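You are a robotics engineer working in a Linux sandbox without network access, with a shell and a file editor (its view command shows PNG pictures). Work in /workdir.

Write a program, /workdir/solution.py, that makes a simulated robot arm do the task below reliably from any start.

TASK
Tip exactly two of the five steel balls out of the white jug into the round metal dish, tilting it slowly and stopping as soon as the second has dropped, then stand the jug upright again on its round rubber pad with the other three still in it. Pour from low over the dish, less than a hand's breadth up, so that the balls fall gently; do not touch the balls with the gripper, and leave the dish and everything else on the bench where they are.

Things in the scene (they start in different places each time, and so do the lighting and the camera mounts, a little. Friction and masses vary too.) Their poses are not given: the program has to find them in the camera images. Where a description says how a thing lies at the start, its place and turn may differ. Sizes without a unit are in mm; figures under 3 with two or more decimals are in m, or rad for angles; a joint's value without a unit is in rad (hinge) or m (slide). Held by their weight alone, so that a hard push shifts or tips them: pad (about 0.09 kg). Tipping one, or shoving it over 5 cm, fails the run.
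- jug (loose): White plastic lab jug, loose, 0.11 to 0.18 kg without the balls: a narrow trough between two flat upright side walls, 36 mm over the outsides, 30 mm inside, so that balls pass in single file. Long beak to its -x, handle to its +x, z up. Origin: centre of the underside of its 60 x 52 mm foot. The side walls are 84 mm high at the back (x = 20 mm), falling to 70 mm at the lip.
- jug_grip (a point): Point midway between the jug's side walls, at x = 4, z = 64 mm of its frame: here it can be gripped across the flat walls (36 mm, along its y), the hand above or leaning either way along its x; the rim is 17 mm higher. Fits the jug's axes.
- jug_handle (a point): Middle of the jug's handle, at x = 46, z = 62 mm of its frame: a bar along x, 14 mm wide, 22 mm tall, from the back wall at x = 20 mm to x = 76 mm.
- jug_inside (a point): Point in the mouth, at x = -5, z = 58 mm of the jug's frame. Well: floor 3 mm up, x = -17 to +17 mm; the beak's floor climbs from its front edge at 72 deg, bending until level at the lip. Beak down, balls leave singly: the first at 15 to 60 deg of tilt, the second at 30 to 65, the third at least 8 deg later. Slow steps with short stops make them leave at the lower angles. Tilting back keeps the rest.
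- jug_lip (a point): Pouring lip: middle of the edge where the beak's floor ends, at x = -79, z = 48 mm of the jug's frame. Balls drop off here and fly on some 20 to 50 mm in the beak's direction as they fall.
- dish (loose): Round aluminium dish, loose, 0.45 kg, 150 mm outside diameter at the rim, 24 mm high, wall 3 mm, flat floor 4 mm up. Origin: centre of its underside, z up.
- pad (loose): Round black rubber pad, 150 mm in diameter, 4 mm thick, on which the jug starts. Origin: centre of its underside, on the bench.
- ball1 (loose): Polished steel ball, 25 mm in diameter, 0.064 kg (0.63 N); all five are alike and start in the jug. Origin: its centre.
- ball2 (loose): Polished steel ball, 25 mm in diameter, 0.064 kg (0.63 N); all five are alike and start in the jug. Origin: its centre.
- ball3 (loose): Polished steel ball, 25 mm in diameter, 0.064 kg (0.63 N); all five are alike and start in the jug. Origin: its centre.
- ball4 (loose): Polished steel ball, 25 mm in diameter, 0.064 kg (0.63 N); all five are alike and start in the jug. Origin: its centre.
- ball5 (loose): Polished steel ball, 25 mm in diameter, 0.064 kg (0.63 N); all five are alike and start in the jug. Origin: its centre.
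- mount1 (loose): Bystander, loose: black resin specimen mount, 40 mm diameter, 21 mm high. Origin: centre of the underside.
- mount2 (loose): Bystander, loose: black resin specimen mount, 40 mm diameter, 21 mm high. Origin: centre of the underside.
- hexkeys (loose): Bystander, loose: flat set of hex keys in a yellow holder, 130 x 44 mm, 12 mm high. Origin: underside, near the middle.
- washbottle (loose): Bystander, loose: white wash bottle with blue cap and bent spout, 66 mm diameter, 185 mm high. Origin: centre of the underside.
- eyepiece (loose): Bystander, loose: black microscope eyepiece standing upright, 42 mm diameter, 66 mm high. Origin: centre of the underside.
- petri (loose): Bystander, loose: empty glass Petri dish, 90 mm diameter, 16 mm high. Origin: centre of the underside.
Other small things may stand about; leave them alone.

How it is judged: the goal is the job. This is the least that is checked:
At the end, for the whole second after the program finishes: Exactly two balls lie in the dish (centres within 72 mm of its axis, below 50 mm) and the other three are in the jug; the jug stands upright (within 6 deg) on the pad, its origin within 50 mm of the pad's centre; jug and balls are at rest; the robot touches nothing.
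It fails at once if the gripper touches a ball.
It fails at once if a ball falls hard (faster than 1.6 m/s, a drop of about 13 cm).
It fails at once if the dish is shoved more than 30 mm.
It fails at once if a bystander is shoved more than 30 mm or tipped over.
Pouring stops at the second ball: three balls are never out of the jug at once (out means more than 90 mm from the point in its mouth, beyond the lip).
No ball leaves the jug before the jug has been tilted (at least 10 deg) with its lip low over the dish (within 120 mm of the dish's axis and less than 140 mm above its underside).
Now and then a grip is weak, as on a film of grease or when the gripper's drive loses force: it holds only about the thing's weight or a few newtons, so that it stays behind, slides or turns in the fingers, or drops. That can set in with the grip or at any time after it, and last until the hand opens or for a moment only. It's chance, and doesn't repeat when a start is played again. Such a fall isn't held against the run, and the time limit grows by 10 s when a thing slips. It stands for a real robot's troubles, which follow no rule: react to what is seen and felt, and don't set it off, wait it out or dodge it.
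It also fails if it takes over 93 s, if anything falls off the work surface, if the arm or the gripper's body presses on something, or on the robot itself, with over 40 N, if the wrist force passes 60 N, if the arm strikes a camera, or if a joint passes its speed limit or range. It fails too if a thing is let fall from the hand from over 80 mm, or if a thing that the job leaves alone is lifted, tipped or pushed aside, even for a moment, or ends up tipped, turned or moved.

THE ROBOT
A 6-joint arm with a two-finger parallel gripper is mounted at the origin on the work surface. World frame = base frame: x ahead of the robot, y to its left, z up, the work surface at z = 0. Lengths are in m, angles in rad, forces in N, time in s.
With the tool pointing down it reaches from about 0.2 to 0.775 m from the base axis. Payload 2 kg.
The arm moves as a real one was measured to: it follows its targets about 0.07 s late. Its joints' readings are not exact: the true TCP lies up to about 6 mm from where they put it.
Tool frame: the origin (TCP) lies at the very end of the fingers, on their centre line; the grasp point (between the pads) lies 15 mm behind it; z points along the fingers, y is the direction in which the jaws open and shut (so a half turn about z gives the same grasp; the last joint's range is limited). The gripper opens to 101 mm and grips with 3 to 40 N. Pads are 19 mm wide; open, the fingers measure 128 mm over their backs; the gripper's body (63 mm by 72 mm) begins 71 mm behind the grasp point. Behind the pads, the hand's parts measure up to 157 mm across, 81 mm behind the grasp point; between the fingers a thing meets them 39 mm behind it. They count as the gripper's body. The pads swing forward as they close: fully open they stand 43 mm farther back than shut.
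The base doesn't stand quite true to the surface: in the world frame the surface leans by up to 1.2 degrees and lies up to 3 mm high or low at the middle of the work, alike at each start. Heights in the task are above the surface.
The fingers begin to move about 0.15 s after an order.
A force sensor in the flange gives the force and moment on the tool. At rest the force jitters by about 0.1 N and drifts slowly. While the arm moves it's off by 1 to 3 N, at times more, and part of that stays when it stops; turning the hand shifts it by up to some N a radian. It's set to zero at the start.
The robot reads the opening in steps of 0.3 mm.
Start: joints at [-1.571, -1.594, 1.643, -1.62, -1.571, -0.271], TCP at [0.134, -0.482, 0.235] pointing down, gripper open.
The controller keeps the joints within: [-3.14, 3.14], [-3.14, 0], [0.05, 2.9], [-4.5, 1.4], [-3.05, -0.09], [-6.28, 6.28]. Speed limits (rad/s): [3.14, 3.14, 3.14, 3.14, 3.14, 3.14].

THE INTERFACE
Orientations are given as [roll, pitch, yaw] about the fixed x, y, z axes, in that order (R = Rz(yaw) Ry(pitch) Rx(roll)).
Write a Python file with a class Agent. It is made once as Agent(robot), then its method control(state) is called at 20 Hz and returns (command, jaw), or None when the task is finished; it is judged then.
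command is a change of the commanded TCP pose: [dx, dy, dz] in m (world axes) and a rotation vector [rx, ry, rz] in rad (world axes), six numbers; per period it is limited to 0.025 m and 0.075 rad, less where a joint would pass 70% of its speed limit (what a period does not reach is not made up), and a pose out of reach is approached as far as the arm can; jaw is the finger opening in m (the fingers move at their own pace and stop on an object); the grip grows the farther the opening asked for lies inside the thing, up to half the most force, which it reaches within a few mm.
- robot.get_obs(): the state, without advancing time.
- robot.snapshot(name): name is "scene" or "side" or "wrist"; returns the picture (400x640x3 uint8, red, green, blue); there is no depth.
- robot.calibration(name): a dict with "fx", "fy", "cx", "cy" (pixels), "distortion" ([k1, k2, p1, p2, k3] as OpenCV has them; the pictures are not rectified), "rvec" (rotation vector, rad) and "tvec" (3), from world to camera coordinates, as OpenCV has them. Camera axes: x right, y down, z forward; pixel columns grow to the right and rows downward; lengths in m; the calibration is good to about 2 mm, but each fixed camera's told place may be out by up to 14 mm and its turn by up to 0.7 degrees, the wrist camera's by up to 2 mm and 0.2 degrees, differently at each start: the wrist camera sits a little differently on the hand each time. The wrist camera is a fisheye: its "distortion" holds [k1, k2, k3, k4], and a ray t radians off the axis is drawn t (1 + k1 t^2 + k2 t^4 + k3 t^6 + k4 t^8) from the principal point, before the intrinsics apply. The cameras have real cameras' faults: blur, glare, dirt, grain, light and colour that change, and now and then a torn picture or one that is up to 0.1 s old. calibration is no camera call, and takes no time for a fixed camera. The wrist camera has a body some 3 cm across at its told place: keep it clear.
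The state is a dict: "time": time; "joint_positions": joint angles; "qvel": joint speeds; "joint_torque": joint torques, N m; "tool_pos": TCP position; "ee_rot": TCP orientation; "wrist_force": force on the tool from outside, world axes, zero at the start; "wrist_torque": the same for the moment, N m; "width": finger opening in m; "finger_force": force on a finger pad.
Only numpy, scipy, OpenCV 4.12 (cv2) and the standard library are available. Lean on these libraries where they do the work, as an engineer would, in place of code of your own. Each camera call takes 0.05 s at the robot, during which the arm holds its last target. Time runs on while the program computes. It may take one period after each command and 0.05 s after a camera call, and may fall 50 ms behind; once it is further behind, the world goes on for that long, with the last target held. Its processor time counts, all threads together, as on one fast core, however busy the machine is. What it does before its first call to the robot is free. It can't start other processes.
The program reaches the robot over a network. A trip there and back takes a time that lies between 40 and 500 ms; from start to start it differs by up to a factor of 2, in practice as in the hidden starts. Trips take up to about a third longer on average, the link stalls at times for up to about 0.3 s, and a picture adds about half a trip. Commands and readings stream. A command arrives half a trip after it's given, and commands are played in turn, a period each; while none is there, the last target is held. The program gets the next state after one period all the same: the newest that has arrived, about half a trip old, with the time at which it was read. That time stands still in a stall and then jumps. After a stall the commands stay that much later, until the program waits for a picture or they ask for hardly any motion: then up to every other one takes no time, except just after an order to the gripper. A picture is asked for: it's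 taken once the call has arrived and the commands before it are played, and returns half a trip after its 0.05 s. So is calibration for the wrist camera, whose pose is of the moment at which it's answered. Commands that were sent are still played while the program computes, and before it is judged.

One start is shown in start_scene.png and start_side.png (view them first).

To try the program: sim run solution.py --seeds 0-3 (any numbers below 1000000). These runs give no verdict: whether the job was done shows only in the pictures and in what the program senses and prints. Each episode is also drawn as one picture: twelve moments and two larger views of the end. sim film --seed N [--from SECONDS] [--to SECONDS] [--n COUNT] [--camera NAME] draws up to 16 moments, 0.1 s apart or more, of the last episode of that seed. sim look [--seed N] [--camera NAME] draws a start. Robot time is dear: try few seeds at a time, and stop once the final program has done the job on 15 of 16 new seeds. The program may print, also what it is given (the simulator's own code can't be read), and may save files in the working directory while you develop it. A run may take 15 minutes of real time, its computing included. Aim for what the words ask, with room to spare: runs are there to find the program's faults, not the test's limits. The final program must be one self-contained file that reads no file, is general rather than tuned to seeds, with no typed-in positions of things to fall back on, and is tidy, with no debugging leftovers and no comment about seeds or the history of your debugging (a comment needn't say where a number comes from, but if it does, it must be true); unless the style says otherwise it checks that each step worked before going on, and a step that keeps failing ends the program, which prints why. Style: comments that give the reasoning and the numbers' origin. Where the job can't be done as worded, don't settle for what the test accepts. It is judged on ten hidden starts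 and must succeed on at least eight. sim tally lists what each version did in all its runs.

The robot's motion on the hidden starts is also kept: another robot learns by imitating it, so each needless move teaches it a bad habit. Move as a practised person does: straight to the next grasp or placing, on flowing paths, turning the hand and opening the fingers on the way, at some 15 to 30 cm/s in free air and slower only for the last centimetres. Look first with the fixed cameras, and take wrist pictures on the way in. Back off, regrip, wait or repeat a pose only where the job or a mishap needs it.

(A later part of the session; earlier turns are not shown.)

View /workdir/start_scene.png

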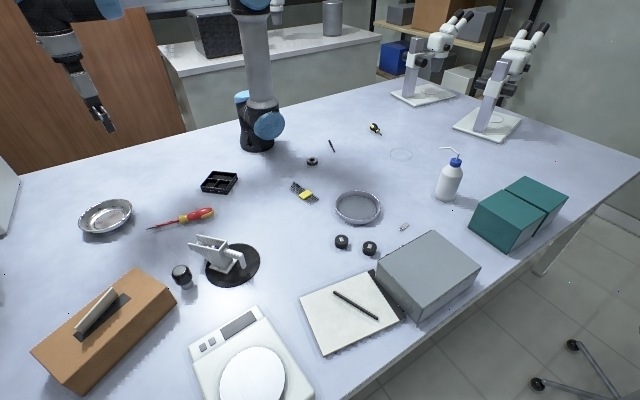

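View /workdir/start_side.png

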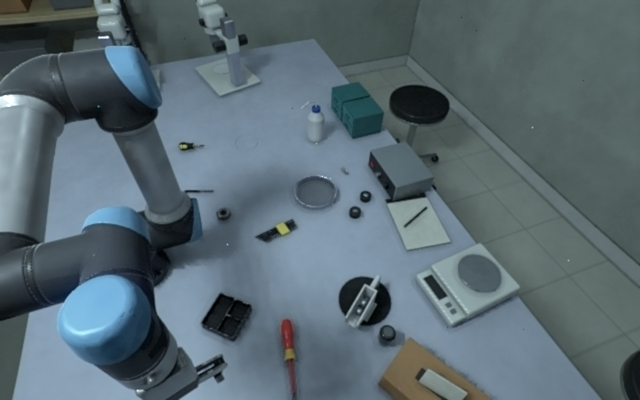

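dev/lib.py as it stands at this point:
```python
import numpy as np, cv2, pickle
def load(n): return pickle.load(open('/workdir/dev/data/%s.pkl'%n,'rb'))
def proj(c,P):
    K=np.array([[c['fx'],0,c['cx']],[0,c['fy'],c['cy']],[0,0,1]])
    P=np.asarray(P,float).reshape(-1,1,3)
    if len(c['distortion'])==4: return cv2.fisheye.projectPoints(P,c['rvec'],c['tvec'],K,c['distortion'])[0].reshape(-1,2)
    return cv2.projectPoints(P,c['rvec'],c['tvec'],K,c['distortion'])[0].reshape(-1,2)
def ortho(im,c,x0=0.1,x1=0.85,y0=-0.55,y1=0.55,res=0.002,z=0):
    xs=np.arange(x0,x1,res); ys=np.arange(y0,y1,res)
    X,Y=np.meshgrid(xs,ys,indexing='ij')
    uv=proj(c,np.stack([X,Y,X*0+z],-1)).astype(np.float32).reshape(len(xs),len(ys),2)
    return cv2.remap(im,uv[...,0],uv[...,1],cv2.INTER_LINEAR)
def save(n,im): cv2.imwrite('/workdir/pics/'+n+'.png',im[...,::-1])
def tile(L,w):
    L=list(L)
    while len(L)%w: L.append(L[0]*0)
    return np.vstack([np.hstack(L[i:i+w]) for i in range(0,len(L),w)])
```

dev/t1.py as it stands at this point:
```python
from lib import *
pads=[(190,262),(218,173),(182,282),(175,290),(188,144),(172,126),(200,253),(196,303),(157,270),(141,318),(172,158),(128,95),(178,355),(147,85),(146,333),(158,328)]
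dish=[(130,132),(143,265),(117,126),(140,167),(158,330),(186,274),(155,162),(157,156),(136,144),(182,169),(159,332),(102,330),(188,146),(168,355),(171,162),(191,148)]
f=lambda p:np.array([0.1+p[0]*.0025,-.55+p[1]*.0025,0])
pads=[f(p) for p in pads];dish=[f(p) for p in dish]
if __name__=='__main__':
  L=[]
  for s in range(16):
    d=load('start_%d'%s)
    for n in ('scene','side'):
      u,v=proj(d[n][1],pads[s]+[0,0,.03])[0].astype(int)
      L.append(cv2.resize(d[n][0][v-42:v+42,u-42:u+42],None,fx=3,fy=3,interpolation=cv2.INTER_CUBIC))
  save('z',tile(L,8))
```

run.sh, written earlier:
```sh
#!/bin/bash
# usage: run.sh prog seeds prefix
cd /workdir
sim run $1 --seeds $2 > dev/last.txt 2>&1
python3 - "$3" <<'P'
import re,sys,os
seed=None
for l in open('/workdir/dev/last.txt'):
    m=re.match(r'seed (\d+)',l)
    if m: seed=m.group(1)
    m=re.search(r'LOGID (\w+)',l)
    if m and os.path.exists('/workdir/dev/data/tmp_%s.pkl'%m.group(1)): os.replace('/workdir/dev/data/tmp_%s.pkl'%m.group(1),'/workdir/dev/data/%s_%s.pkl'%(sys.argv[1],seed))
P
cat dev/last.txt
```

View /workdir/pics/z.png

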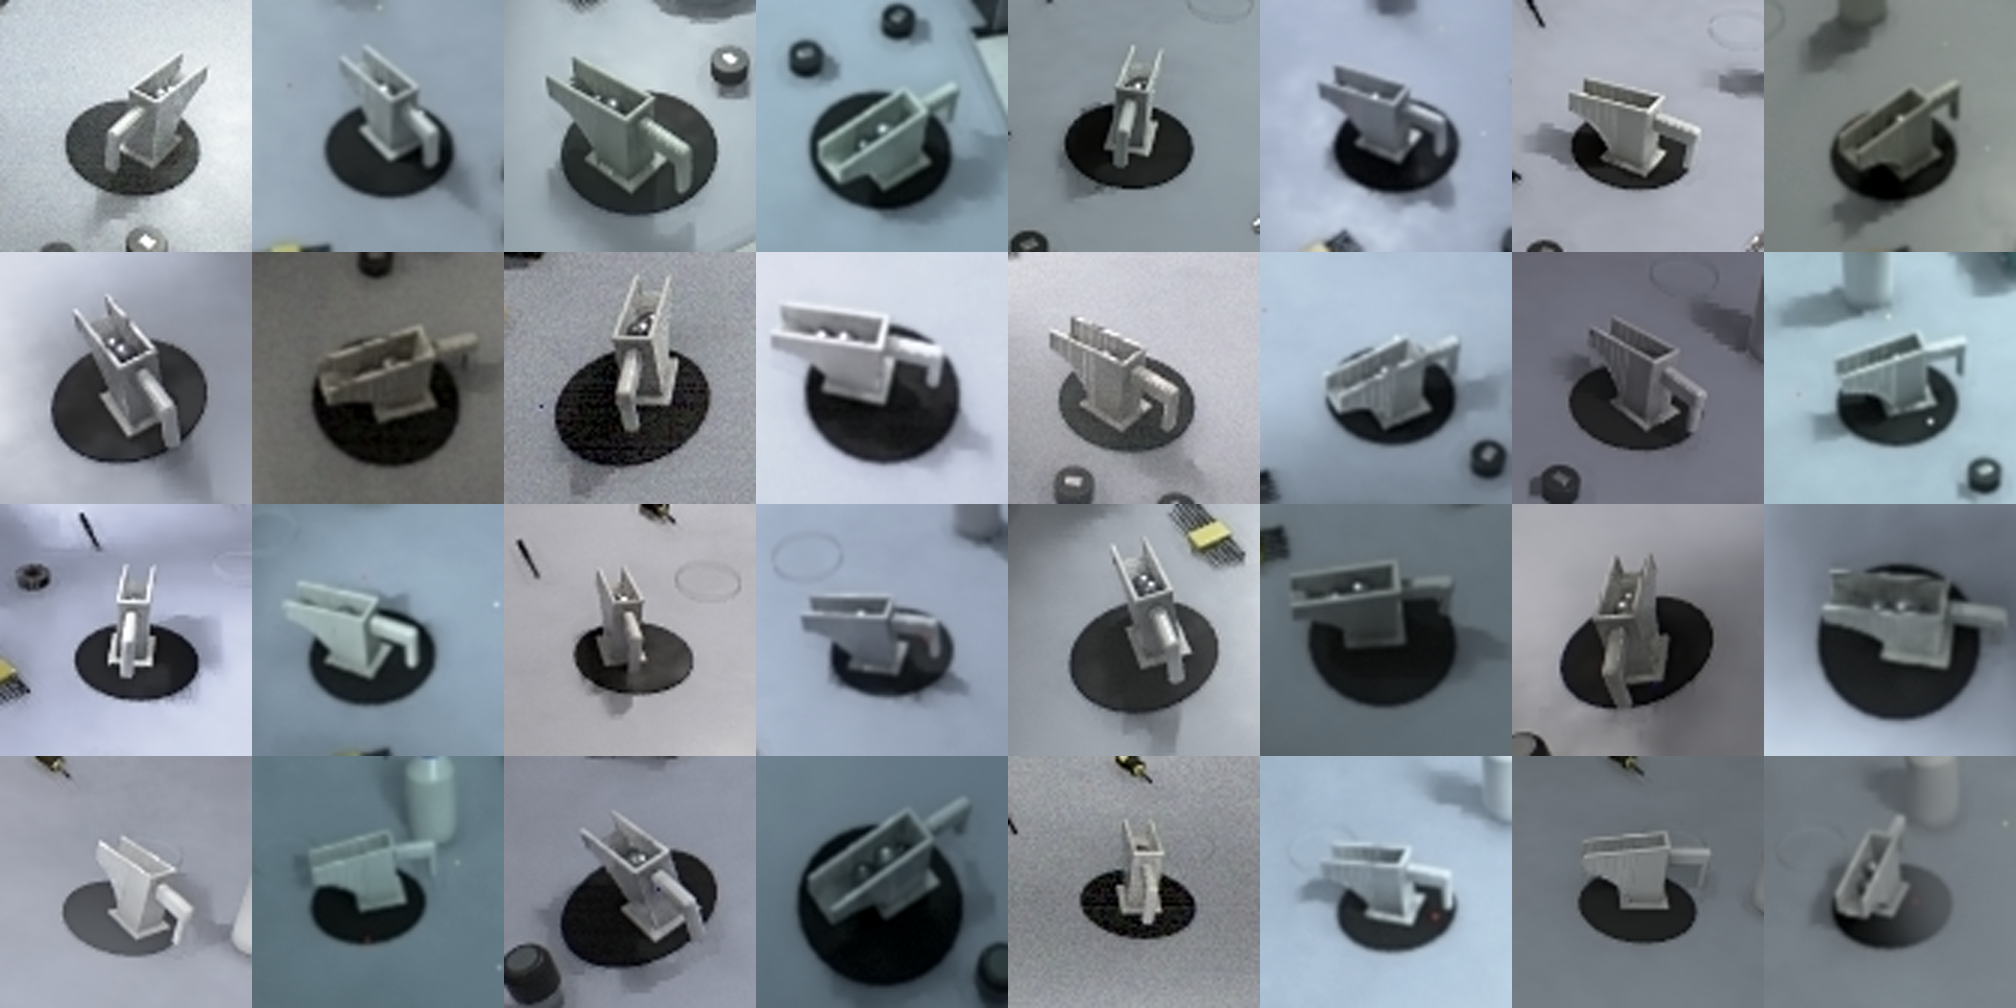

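```bash
cd /workdir/dev; cat > t2.py <<'E'
from lib import *
from t1 import pads,dish
import time
RES=0.003
xs=np.arange(0.15,0.87,RES); ys=np.arange(-0.6,0.6,RES)
def plan(im,c,z):
    X,Y=np.meshgrid(xs,ys,indexing='ij')
    uv=proj(c,np.stack([X,Y,X*0+z],-1)).astype(np.float32).reshape(len(xs),len(ys),2)
    g=np.log(cv2.GaussianBlur(im.astype(np.float32).mean(2),(0,0),0.6)+10)
    return cv2.remap(g,uv[...,0],uv[...,1],cv2.INTER_LINEAR,borderMode=cv2.BORDER_REPLICATE)
def ring(r,w):
    n=int(r/RES)+4
    a,b=np.mgrid[-n:n+1,-n:n+1]*RES
    d=np.hypot(a,b)+1e-9; k=np.exp(-.5*((d-r)/w)**2); k/=k.sum()
    return k,a/d,b/d
def scores(im,c):
    g=plan(im,c,0.004)
    gx,gy=cv2.Sobel(g,-1,0,1)/8,cv2.Sobel(g,-1,1,0)/8
    m=np.hypot(gx,gy)+0.08
    k,a,b=ring(.075,.002)
    pad=cv2.filter2D(gx/m,-1,k*a)+cv2.filter2D(gy/m,-1,k*b)
    g=plan(im,c,0.024)
    gx,gy=cv2.Sobel(g,-1,0,1)/8,cv2.Sobel(g,-1,1,0)/8
    m=gx*gx+gy*gy+0.02**2
    k,a,b=ring(.0735,.003)
    d=cv2.filter2D((gx*gx-gy*gy)/m,-1,k*(a*a-b*b))+cv2.filter2D(2*gx*gy/m,-1,k*2*a*b)
    return pad,d
def top(S,ex=None):
    S=S.copy();out=[]
    X,Y=np.meshgrid(xs,ys,indexing='ij')
    if ex is not None: S[np.hypot(X-ex[0],Y-ex[1])<.13]=-1
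    for _ in range(2):
        i,j=np.unravel_index(S.argmax(),S.shape);out.append((xs[i],ys[j],S[i,j]))
        S[np.hypot(X-xs[i],Y-ys[j])<.06]=-1
    return np.array(out)
np.set_printoptions(precision=3,suppress=True,linewidth=200)
for s in range(16):
    d=load('start_%d'%s);t=time.time()
    S=[scores(*d[n]) for n in ('scene','side')]
    K=cv2.getStructuringElement(cv2.MORPH_ELLIPSE,(13,13))
    p=top(np.minimum(cv2.dilate(S[0][0],K),cv2.dilate(S[1][0],K)))
    q=top(np.minimum(cv2.dilate(S[0][1],K),cv2.dilate(S[1][1],K)),p[0])
    print(s,p[0]-pads[s],p[1],q[0]-dish[s],q[1],time.time()-t)
E
python3 t2.py
```

```text
0 [-0.008 -0.006  0.653] [ 0.153 -0.231  0.342] [-0.014 -0.017  0.735] [ 0.462 -0.27   0.526] 0.17088055610656738
1 [-0.015  0.004  0.654] [0.468 0.09  0.377] [-0.001 -0.016  0.764] [0.489 0.045 0.436] 0.15311312675476074
2 [-0.009  0.001  0.631] [ 0.381 -0.255  0.287] [-0.005 -0.011  0.755] [ 0.423 -0.294  0.429] 0.1479189395904541
3 [-0.018 -0.01   0.504] [ 0.435 -0.141  0.379] [-0.006 -0.005  0.749] [ 0.216 -0.243  0.542] 0.15385723114013672
4 [-0.015 -0.002  0.621] [ 0.174 -0.243  0.376] [-0.015 -0.029  0.679] [0.531 0.213 0.528] 0.15682649612426758
5 [-0.017  0.004  0.614] [ 0.183 -0.237  0.362] [-0.007 -0.027  0.771] [ 0.21  -0.243  0.51 ] 0.15828299522399902
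6 [-0.015  0.002  0.6  ] [ 0.186 -0.231  0.34 ] [-0.01  -0.017  0.675] [ 0.537 -0.162  0.456] 0.15048718452453613
7 [-0.017 -0.012  0.513] [ 0.156 -0.225  0.362] [-0.009 -0.011  0.777] [ 0.177 -0.243  0.508] 0.16121435165405273
8 [-0.003 -0.002  0.611] [ 0.195 -0.231  0.332] [ 0.007 -0.011  0.624] [ 0.219 -0.249  0.356] 0.15195703506469727
9 [-0.011 -0.005  0.538] [ 0.54  -0.135  0.364] [-0.006 -0.022  0.768] [ 0.204 -0.231  0.52 ] 0.1466207504272461
10 [-0.017  0.002  0.572] [0.48  0.288 0.33 ] [-0.005 -0.028  0.77 ] [ 0.189 -0.234  0.365] 0.14586663246154785
11 [-0.012  0.007  0.648] [0.345 0.282 0.385] [-0.01  -0.026  0.723] [ 0.849 -0.075  0.302] 0.15477848052978516
12 [ 0.001 -0.019  0.362] [ 0.192 -0.225  0.35 ] [-0.003 -0.019  0.711] [ 0.216 -0.231  0.401] 0.14198875427246094
13 [-0.017 -0.001  0.667] [ 0.186 -0.228  0.372] [-0.007 -0.022  0.784] [ 0.21  -0.237  0.491] 0.1525712013244629
14 [-0.012 -0.012  0.544] [ 0.171 -0.228  0.35 ] [-0.002 -0.014  0.803] [ 0.204 -0.234  0.474] 0.14656710624694824
15 [-0.021 -0.006  0.432] [ 0.561 -0.189  0.426] [-0.004 -0.012  0.807] [ 0.21  -0.24   0.463] 0.1603984832763672
```

```bash
cd /workdir/dev; cat > vis.py <<'E'
import cv2
import numpy as np
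from scipy.ndimage import map_coordinates
from scipy.optimize import least_squares
from scipy.spatial.transform import Rotation

R_DISC = 0.075
PAD_TOP = 0.004
DISH_RIM = 0.024

def rot(axis, angle):
    return Rotation.from_euler(axis, angle).as_matrix()

class View:
    """One picture with its calibration."""
    def __init__(self, image, cal):
        self.image = image
        self.K = np.array([[cal["fx"], 0, cal["cx"]], [0, cal["fy"], cal["cy"]], [0, 0, 1.0]])
        self.dist = np.asarray(cal["distortion"], float)
        self.R = cv2.Rodrigues(np.asarray(cal["rvec"], float))[0]
        self.eye = -self.R.T @ np.asarray(cal["tvec"], float)
        grey = cv2.cvtColor(image, cv2.COLOR_RGB2GRAY).astype(np.float32)
        self.log = np.log(cv2.GaussianBlur(grey, (0, 0), 0.7) + 10)

    def project(self, points):
        points = np.asarray(points, float)
        local = ((points - self.eye) @ self.R.T).reshape(-1, 1, 3)
        model = cv2.fisheye if len(self.dist) == 4 else cv2
        uv = model.projectPoints(local, np.zeros(3), np.zeros(3), self.K, self.dist)[0]
        return uv.reshape(points.shape[:-1] + (2,))

    def sample(self, uv):
        return map_coordinates(self.log, [uv[..., 1], uv[..., 0]], order=1, mode="nearest")

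CELL = 0.003
GRID = np.stack(np.meshgrid(np.arange(0.15, 0.87, CELL), np.arange(-0.6, 0.6, CELL), indexing="ij"), -1)

def plan_view(view, z):
    coarse = cv2.resize(GRID, None, fx=0.125, fy=0.125, interpolation=cv2.INTER_AREA)
    uv = view.project(np.dstack([coarse, np.full(coarse.shape[:2], z)])).astype(np.float32)
    uv = cv2.resize(uv, GRID.shape[1::-1], interpolation=cv2.INTER_LINEAR)
    return cv2.remap(view.log, uv, None, cv2.INTER_LINEAR, borderMode=cv2.BORDER_REPLICATE)

def ring(radius, width):
    n = int((radius + 2 * width) / CELL) + 1
    a, b = np.mgrid[-n:n + 1, -n:n + 1] * CELL
    r = np.hypot(a, b) + 1e-9
    k = np.exp(-0.5 * ((r - radius) / width) ** 2)
    return k / k.sum(), a / r, b / r

def slopes(img):
    return cv2.Sobel(img, -1, 0, 1) / 8, cv2.Sobel(img, -1, 1, 0) / 8

def pad_score(view):
    img = plan_view(view, PAD_TOP)
    gx, gy = slopes(img)
    norm = np.hypot(gx, gy) + 0.06
    k, a, b = ring(R_DISC, 0.002)
    outline = cv2.filter2D(gx / norm, -1, k * a) + cv2.filter2D(gy / norm, -1, k * b)
    dark = np.clip((cv2.blur(img, (91, 91)) - img) / 0.4, 0, 1)
    return 0.6 * outline + 0.4 * cv2.filter2D(dark, -1, ring(0.06, 0.006)[0])

def dish_score(view):
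    gx, gy = slopes(plan_view(view, DISH_RIM))
    norm = gx * gx + gy * gy + 0.02 ** 2
    k, a, b = ring(R_DISC - 0.0015, 0.003)
    return (cv2.filter2D((gx * gx - gy * gy) / norm, -1, k * (a * a - b * b))
            + cv2.filter2D(2 * gx * gy / norm, -1, k * 2 * a * b))

def common_peak(maps, avoid=None):
    slack = cv2.getStructuringElement(cv2.MORPH_ELLIPSE, (15, 15))
    joint = np.minimum(*[cv2.dilate(m, slack) for m in maps])
    joint[np.linalg.norm(GRID, axis=2) > 0.8] = -1
    if avoid is not None:
        joint[np.linalg.norm(GRID - avoid, axis=2) < 2 * R_DISC - 0.02] = -1
    near = np.linalg.norm(GRID - GRID.reshape(-1, 2)[joint.argmax()], axis=2) < 0.03
    return np.array([GRID[near][m[near].argmax()] for m in maps]), joint.max()

def box(x0, x1, half, z0, z1):
    return np.array([(x, y, z) for x in (x0, x1) for y in (-half, half) for z in (z0, z1)]) / 1000

def rim_z(x):
    return 84 + (x - 20) * 14 / 99

def under_z(x):
    return max(-17.2 + np.sqrt(max(62.2 ** 2 - (x + 79) ** 2, 0)), 0)

def jug_solids():
    cuts = [-79, -62, -47, -33, -20, 20]
    slabs = [np.array([(x, y, z) for x in pair for y in (-18, 18) for z in (under_z(x), rim_z(x))]) / 1000
             for pair in zip(cuts, cuts[1:])]
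    return np.array(slabs + [box(-30, 30, 26, 0, 5), box(20, 76, 7, 51, 73), box(64, 76, 7, 20, 51)])
SOLIDS = jug_solids()

def rough_jug(views, pads):
    yaws = np.radians(np.arange(0, 360, 5))
    offsets = np.stack(np.meshgrid(*[np.arange(-0.03, 0.031, 0.002)] * 2), -1).reshape(-1, 2)
    total = np.zeros((len(yaws), len(offsets)))
    up, half, margin = 2, 64, 16
    for view, pad in zip(views, pads):
        centre = np.append(pad, PAD_TOP)
        corner = view.project(centre) - half
        size = 2 * half * up
        img = cv2.warpAffine(view.log, np.c_[np.eye(2) * up, -corner * up], (size, size), borderMode=cv2.BORDER_REPLICATE)
        def paint(hulls):
            mask = np.zeros((size, size), np.uint8)
            for uv in (view.project(hulls) - corner) * up:
                cv2.fillConvexPoly(mask, cv2.convexHull(np.round(uv * 16).astype(np.int32)), 1, shift=4)
            return mask
        t = np.linspace(0, 2 * np.pi, 40)
        disc = paint([centre + (R_DISC - 0.004) * np.c_[np.cos(t), np.sin(t), 0 * t]]) > 0
        lo, hi = np.percentile(img[disc], [15, 90])
        white = (np.clip((img - lo) / (hi - lo) * 3 - 1.4, -1, 1) * disc).astype(np.float32)
        shifts = (view.project(centre + np.c_[offsets, 0 * offsets[:, 0]]) - corner - half + margin) * up
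        m = margin * up
        for i, yaw in enumerate(yaws):
            mask = paint(SOLIDS @ rot("z", yaw).T + centre)[m:-m, m:-m].astype(np.float32)
            match = cv2.matchTemplate(white, mask, cv2.TM_CCORR)
            total[i] += map_coordinates(match, shifts.T[::-1], order=1) / np.maximum(white, 0).sum()
    i, j = np.unravel_index(total.argmax(), total.shape)
    return offsets[j], yaws[i], total
E
cat > t3.py <<'E'
from lib import *
from vis import *
import time
from t1 import pads,dish
np.set_printoptions(precision=3,suppress=True,linewidth=200)
L=[]
for s in range(16):
    d=load('start_%d'%s);t=time.process_time()
    V=[View(*d[n]) for n in ('scene','side')]
    p,ps=common_peak([pad_score(v) for v in V]); q,qs=common_peak([dish_score(v) for v in V],p.mean(0))
    t1=time.process_time()
    off,yaw,tot=rough_jug(V,p)
    b=tot.max(1); far=np.abs((np.arange(72)*5-np.degrees(yaw)+180)%360-180)>40
    print(s,p.ravel(),round(ps,2),q.ravel(),round(qs,2),off,round(np.degrees(yaw)),b.max().round(2),b[far].max().round(2),round(t1-t,2),round(time.process_time()-t1,2))
    for v,pp in zip(V,p):
        c=v.project(np.append(pp,.03)).astype(int)-42
        im=cv2.resize(v.image[c[1]:c[1]+84,c[0]:c[0]+84],None,fx=3,fy=3,interpolation=cv2.INTER_CUBIC)
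        for uv in v.project(SOLIDS@rot('z',yaw).T+np.append(pp+off,.004)):
            cv2.polylines(im,[cv2.convexHull(((uv-c+.5)*3).astype(np.int32))],True,(255,0,0),1)
        L.append(im)
save('z',tile(L,8))
E
python3 t3.py
```

View /workdir/pics/z.png

```text
0 [0.579 0.111 0.585 0.099] 0.73 [ 0.426 -0.228  0.432 -0.234] 0.74 [0.008 0.016] 285 1.85 1.73 0.06 0.23
1 [ 0.648 -0.114  0.639 -0.123] 0.76 [0.474 0.096 0.453 0.087] 0.76 [ 0.004 -0.016] 10 1.87 1.55 0.06 0.23
2 [0.549 0.15  0.564 0.156] 0.7 [ 0.402 -0.243  0.405 -0.246] 0.76 [-0.006  0.008] 310 1.85 1.72 0.06 0.23
3 [0.537 0.162 0.534 0.165] 0.65 [ 0.462 -0.138  0.45  -0.144] 0.75 [ 0.014 -0.004] 20 1.8 1.56 0.06 0.23
4 [ 0.567 -0.189  0.573 -0.195] 0.67 [0.501 0.258 0.492 0.243] 0.67 [0.014 0.002] 0 1.91 1.57 0.06 0.23
5 [ 0.531 -0.24   0.531 -0.228] 0.67 [0.579 0.108 0.57  0.12 ] 0.77 [-0.014  0.024] 325 1.89 1.77 0.06 0.23
6 [0.597 0.075 0.603 0.084] 0.69 [ 0.495 -0.162  0.492 -0.162] 0.67 [-0.002 -0.014] 10 1.88 1.59 0.06 0.23
7 [0.591 0.195 0.591 0.192] 0.64 [ 0.501 -0.171  0.495 -0.171] 0.77 [0.014 0.008] 0 1.79 1.54 0.06 0.23
8 [0.51  0.123 0.48  0.12 ] 0.67 [ 0.465 -0.189  0.429 -0.21 ] 0.63 [-0.016  0.004] 315 1.85 1.67 0.06 0.23
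9 [0.462 0.24  0.459 0.24 ] 0.62 [ 0.561 -0.138  0.558 -0.168] 0.77 [ 0.02  -0.014] 5 1.53 1.41 0.06 0.23
10 [ 0.537 -0.153  0.528 -0.141] 0.68 [0.51  0.252 0.492 0.261] 0.77 [-0.004  0.018] 350 1.85 1.66 0.06 0.23
11 [ 0.414 -0.321  0.426 -0.306] 0.73 [0.366 0.24  0.357 0.261] 0.72 [ 0.018 -0.004] 335 1.93 1.61 0.06 0.23
12 [ 0.222 -0.231  0.171 -0.225] 0.53 [ 0.591 -0.204  0.552 -0.195] 0.71 [-0.03 -0.03] 115 -0.24 -0.29 0.06 0.23
13 [ 0.468 -0.339  0.465 -0.339] 0.72 [0.531 0.318 0.513 0.321] 0.79 [0.02  0.016] 15 1.89 1.65 0.06 0.23
14 [0.468 0.285 0.468 0.264] 0.64 [ 0.543 -0.15   0.534 -0.165] 0.8 [-0.002  0.004] 325 1.93 1.7 0.06 0.22
15 [ 0.579 -0.186  0.576 -0.18 ] 0.6 [0.519 0.243 0.483 0.246] 0.72 [ 0.01  -0.022] 195 1.05 1.03 0.06 0.23
```

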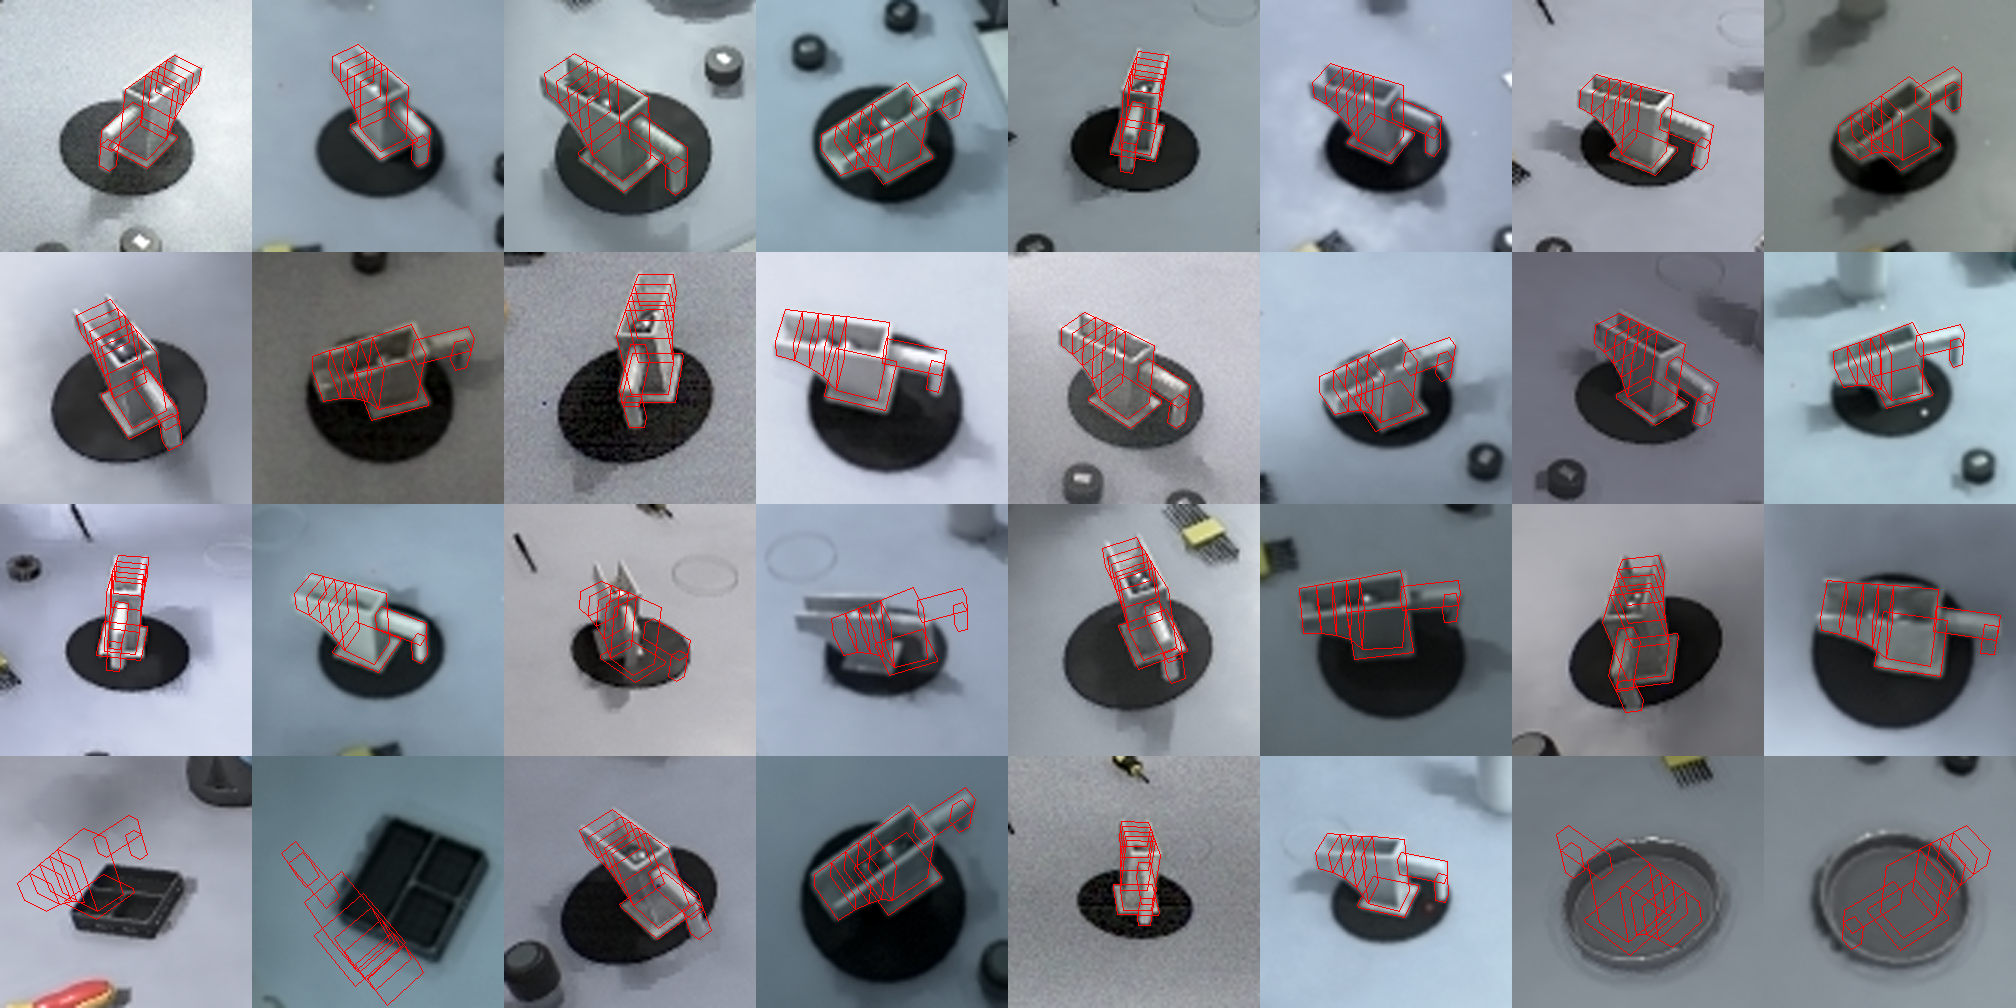

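```bash
cd /workdir/dev; cat > mot.py <<'E'
DT=0.05
def hand_frame(yaw, pitch):
    """tool x towards the beak; pitch>0 leans toward the beak"""
    return rot("z", yaw) @ rot("y", -pitch) @ np.diag([-1.0, 1.0, -1.0])
class Agent:
    def __init__(s, robot):
        s.robot=robot; s.gen=s.run(); s.log={'st':[],'pics':[],'cmd':[]}; s.jaw=0.101
    def control(s, st):
        s.st=st; s.log['st'].append(st)
        try:
            c=next(s.gen); s.log['cmd'].append((s.p.copy(),s.R.copy())); return c
        except StopIteration:
            import pickle,uuid
            k=uuid.uuid4().hex[:8]; pickle.dump(s.log,open('/workdir/dev/data/tmp_%s.pkl'%k,'wb')); print('LOGID',k)
            return None
    def step(s,p,R):
        c=np.r_[p-s.p,Rotation.from_matrix(R@s.R.T).as_rotvec()]; s.p,s.R=p,R
        return c,s.jaw
    def hold(s,T):
        for _ in range(round(T/DT)): yield np.zeros(6),s.jaw
    def go(s,p,R,T,rv=None):
        p0,R0=s.p,s.R
        if rv is None: rv=Rotation.from_matrix(R@R0.T).as_rotvec()
        n=round(T/DT)
        for i in range(1,n+1):
            u=i/n;u=u*u*(3-2*u)
            yield s.step(p0+(p-p0)*u,Rotation.from_rotvec(rv*u).as_matrix()@R0)
    def pic(s,n,tag,cal=True):
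        im=s.robot.snapshot(n); c=s.robot.calibration(n) if cal else None
        s.log['pics'].append((n,tag,im,c,s.robot.get_obs(),len(s.log['st'])))
        return View(im,c) if cal else None
E
cat > p1.py <<'E'
    def run(s):
        s.p=s.st['tool_pos'].copy(); s.R=Rotation.from_euler('xyz',s.st['ee_rot']).as_matrix()
        V=[s.pic(n,'start') for n in ('scene','side')]
        p,ps=common_peak([pad_score(v) for v in V]); q,qs=common_peak([dish_score(v) for v in V],p.mean(0))
        off,yaw,tot=rough_jug(V,p)
        jug=np.append(p.mean(0)+off,.004); print(jug,yaw,q)
        s.log['jug']=(jug,yaw,p,q)
        R=hand_frame(yaw,-0.3); g=jug+rot('z',yaw)@[.004,0,.064]
        s.jaw=0.075
        yield from s.go(s.p+[0.15,0.1,0],rot('z',-0.8)@s.R,1.2)
        yield from s.go(g-R[:,2]*0.14,R,3)
        yield from s.hold(.3)
        s.pic('wrist','h14')
        for h in (.10,.06):
            yield from s.go(g-R[:,2]*h,R,.6)
            yield from s.hold(.3)
            s.pic('wrist','h')
        for w in (.101,.036,0.0):
            s.jaw=w
            yield from s.hold(1.2)
            s.pic('wrist','w')
E
cat vis.py mot.py p1.py > probe1.py; ./run.sh dev/probe1.py 2-5 hover; python3 -c "
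from lib import *
L=[]
for s in (2,3,4,5):
  d=load('hover_%d'%s); L+=[p[2] for p in d['pics'][2:5]]
L+=[p[2] for p in d['pics'][5:]]
print([p[4]['width'] for p in d['pics']])
save('z',tile(L,3))"
```

View /workdir/pics/z.png

```text
seed 2: ran (12.68 s, 0.33 s of it while the program computed)
  peaks (forces smoothed over 0.04 s; joint_speed as a share of its limit): {'wrist_N': 0.75, 'joint_speed': 0.49}
  printed:
    [0.5505 0.161  0.004 ] 5.410520681182422 [[ 0.402 -0.243]
     [ 0.405 -0.246]]
    LOGID 045a4fbb
seed 3: ran (12.68 s, 0.33 s of it while the program computed)
  peaks (forces smoothed over 0.04 s; joint_speed as a share of its limit): {'wrist_N': 0.75, 'joint_speed': 0.46}
  printed:
    [0.5495 0.1595 0.004 ] 0.3490658503988659 [[ 0.462 -0.138]
     [ 0.45  -0.144]]
    LOGID c14455b6
seed 4: ran (12.69 s, 0.33 s of it while the program computed)
  peaks (forces smoothed over 0.04 s; joint_speed as a share of its limit): {'wrist_N': 0.75, 'joint_speed': 0.46}
  printed:
    [ 0.584 -0.19   0.004] 0.0 [[0.501 0.258]
     [0.492 0.243]]
    LOGID e388a247
seed 5: ran (12.92 s, 0.31 s of it while the program computed)
  peaks (forces smoothed over 0.04 s; joint_speed as a share of its limit): {'wrist_N': 0.75, 'joint_speed': 0.46}
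  printed:
    [ 0.517 -0.21   0.004] 5.672320068981571 [[0.579 0.108]
     [0.57  0.12 ]]
    LOGID bcf9a0f5
seed 2 drawn, picture: /workdir/pics/film_20_2.png
seed 3 drawn, picture: /workdir/pics/film_20_3.png
seed 4 drawn, picture: /workdir/pics/film_20_4.png
seed 5 drawn, picture: /workdir/pics/film_20_5.png
4 run
[0.100804, 0.100804, 0.074965, 0.074965, 0.074965, 0.100804, 0.036047, -0.0]
```

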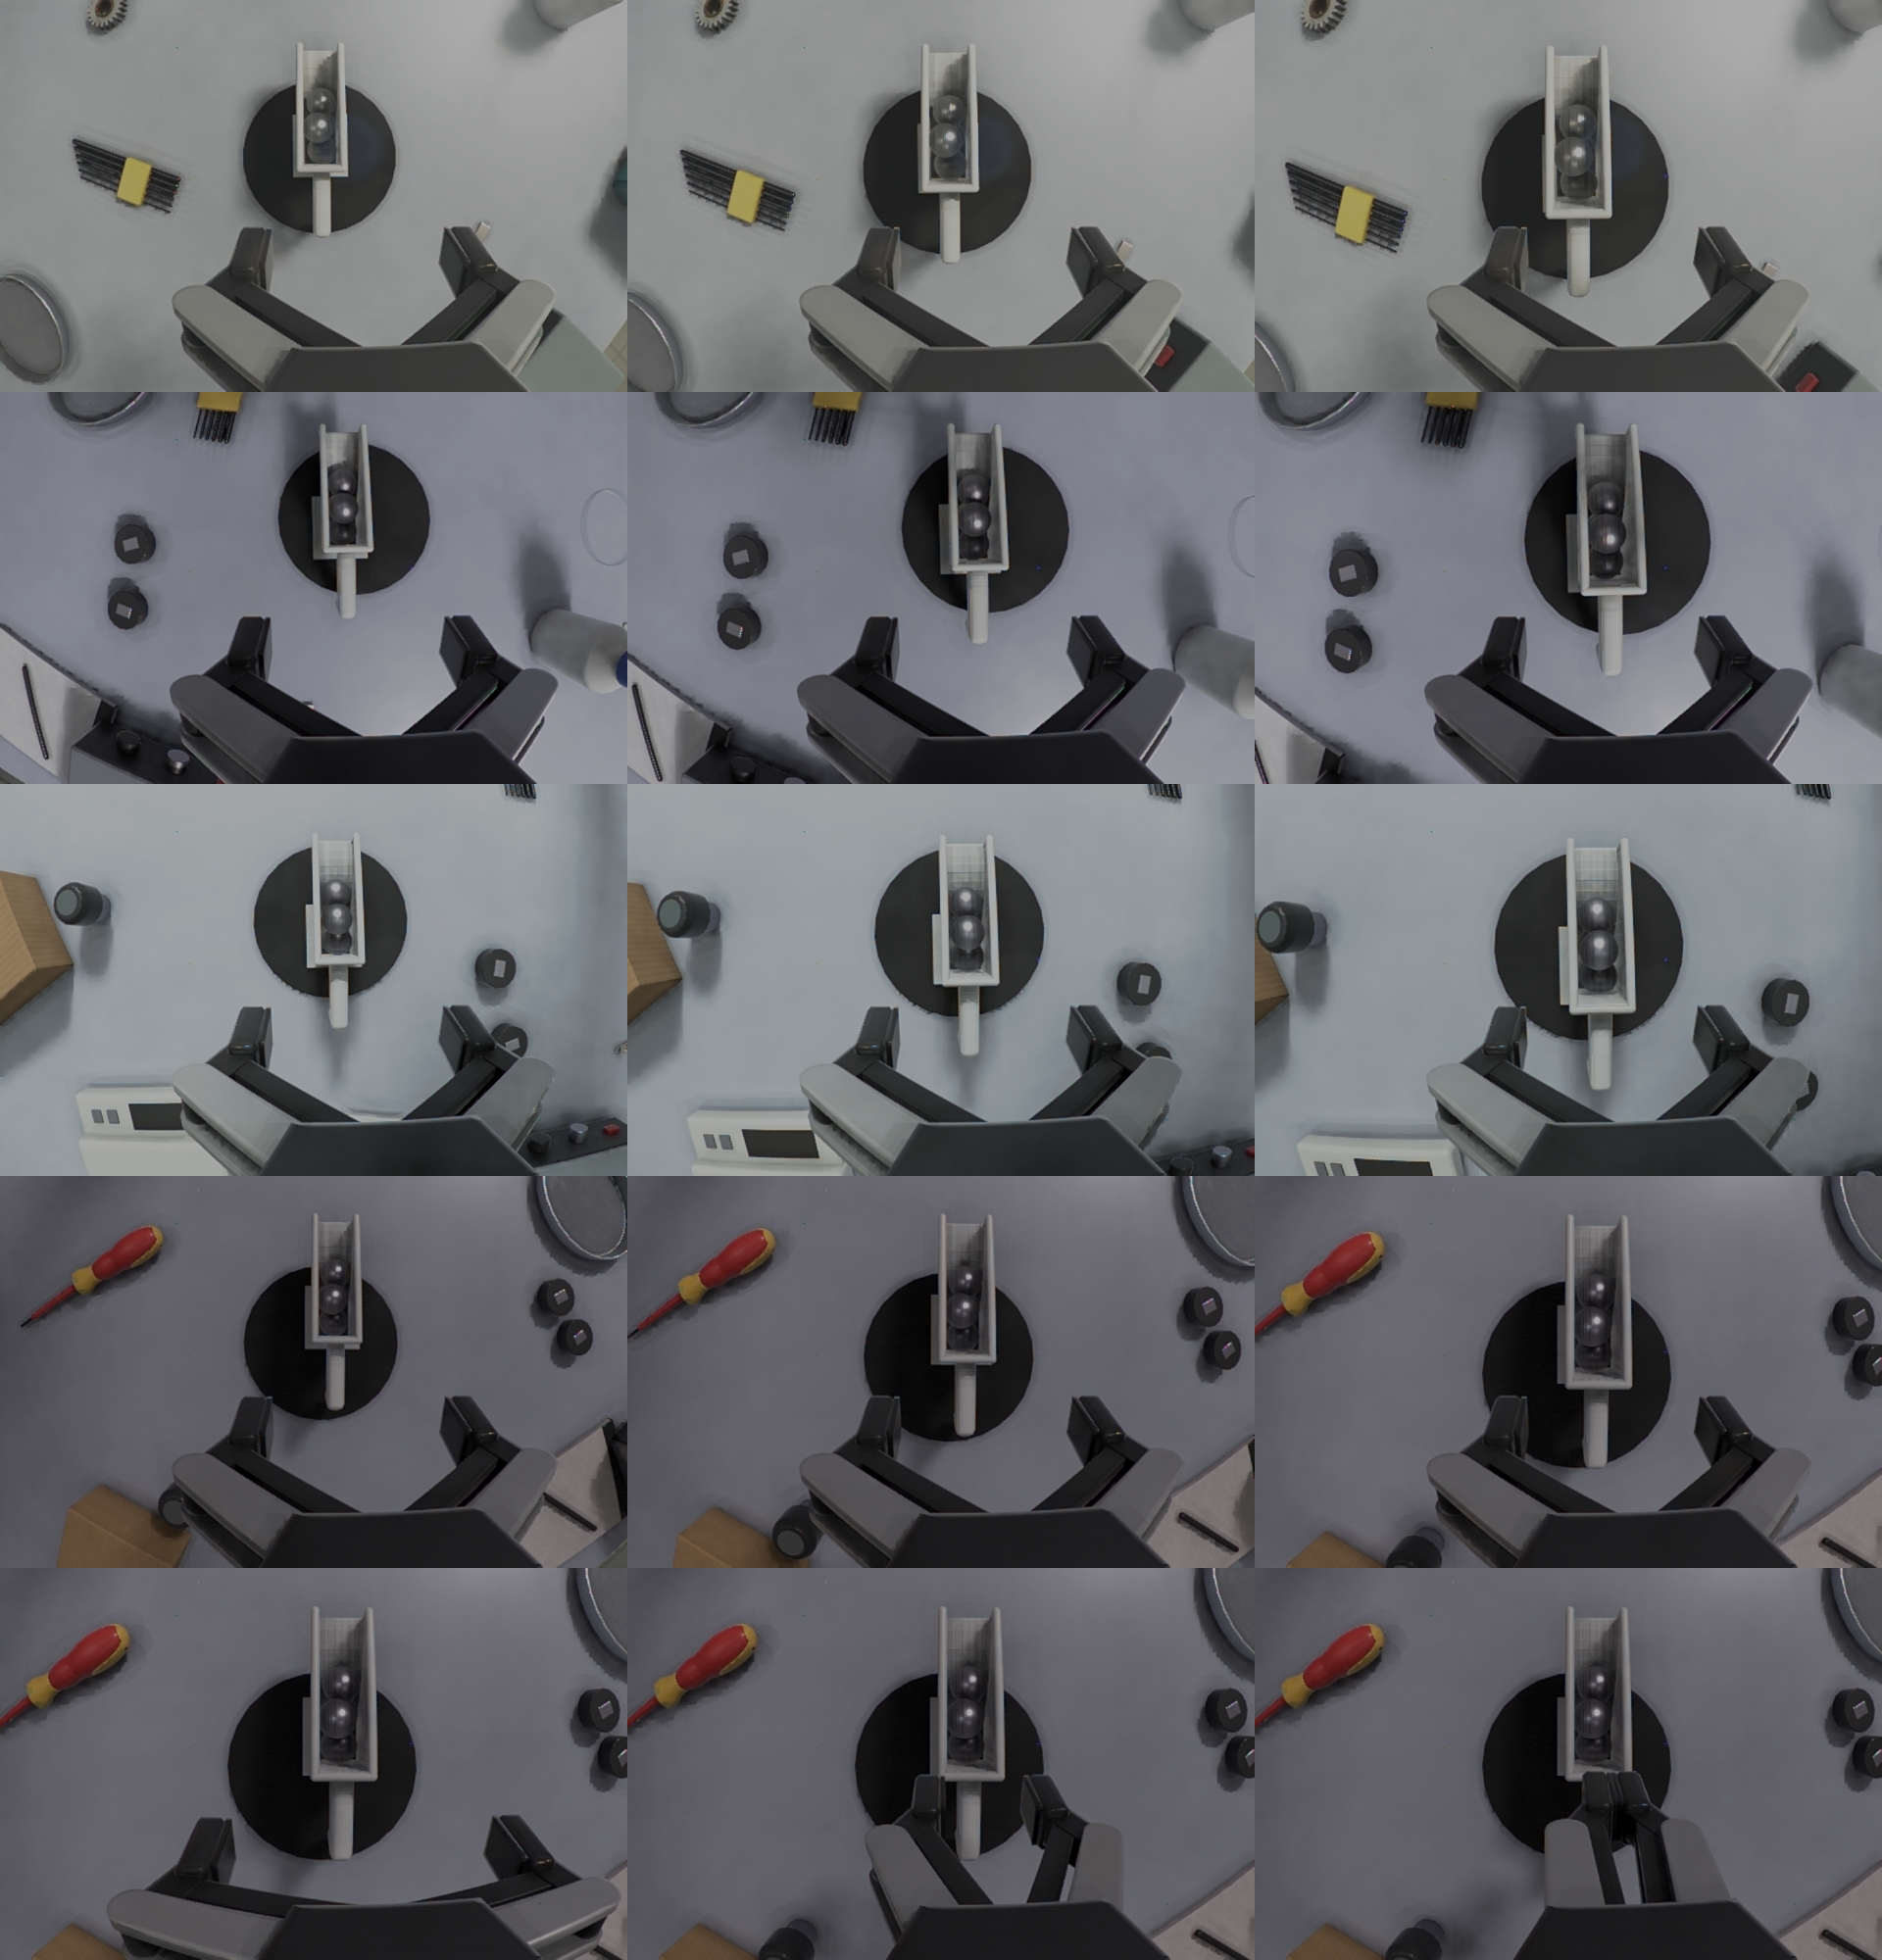

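```bash
cd /workdir/dev; python3 -c "
from lib import *
L=[]
for s in (2,3,4,5):
  d=load('hover_%d'%s); im=d['pics'][4][2][20:330,280:400].astype(float); im=(im/np.percentile(im,99)*240).clip(0,255).astype(np.uint8)
  L.append(cv2.resize(im,None,fx=4,fy=4,interpolation=cv2.INTER_CUBIC))
save('z',tile(L,4))"
```

View /workdir/pics/z.png

View /workdir/pics/film_20_3.png

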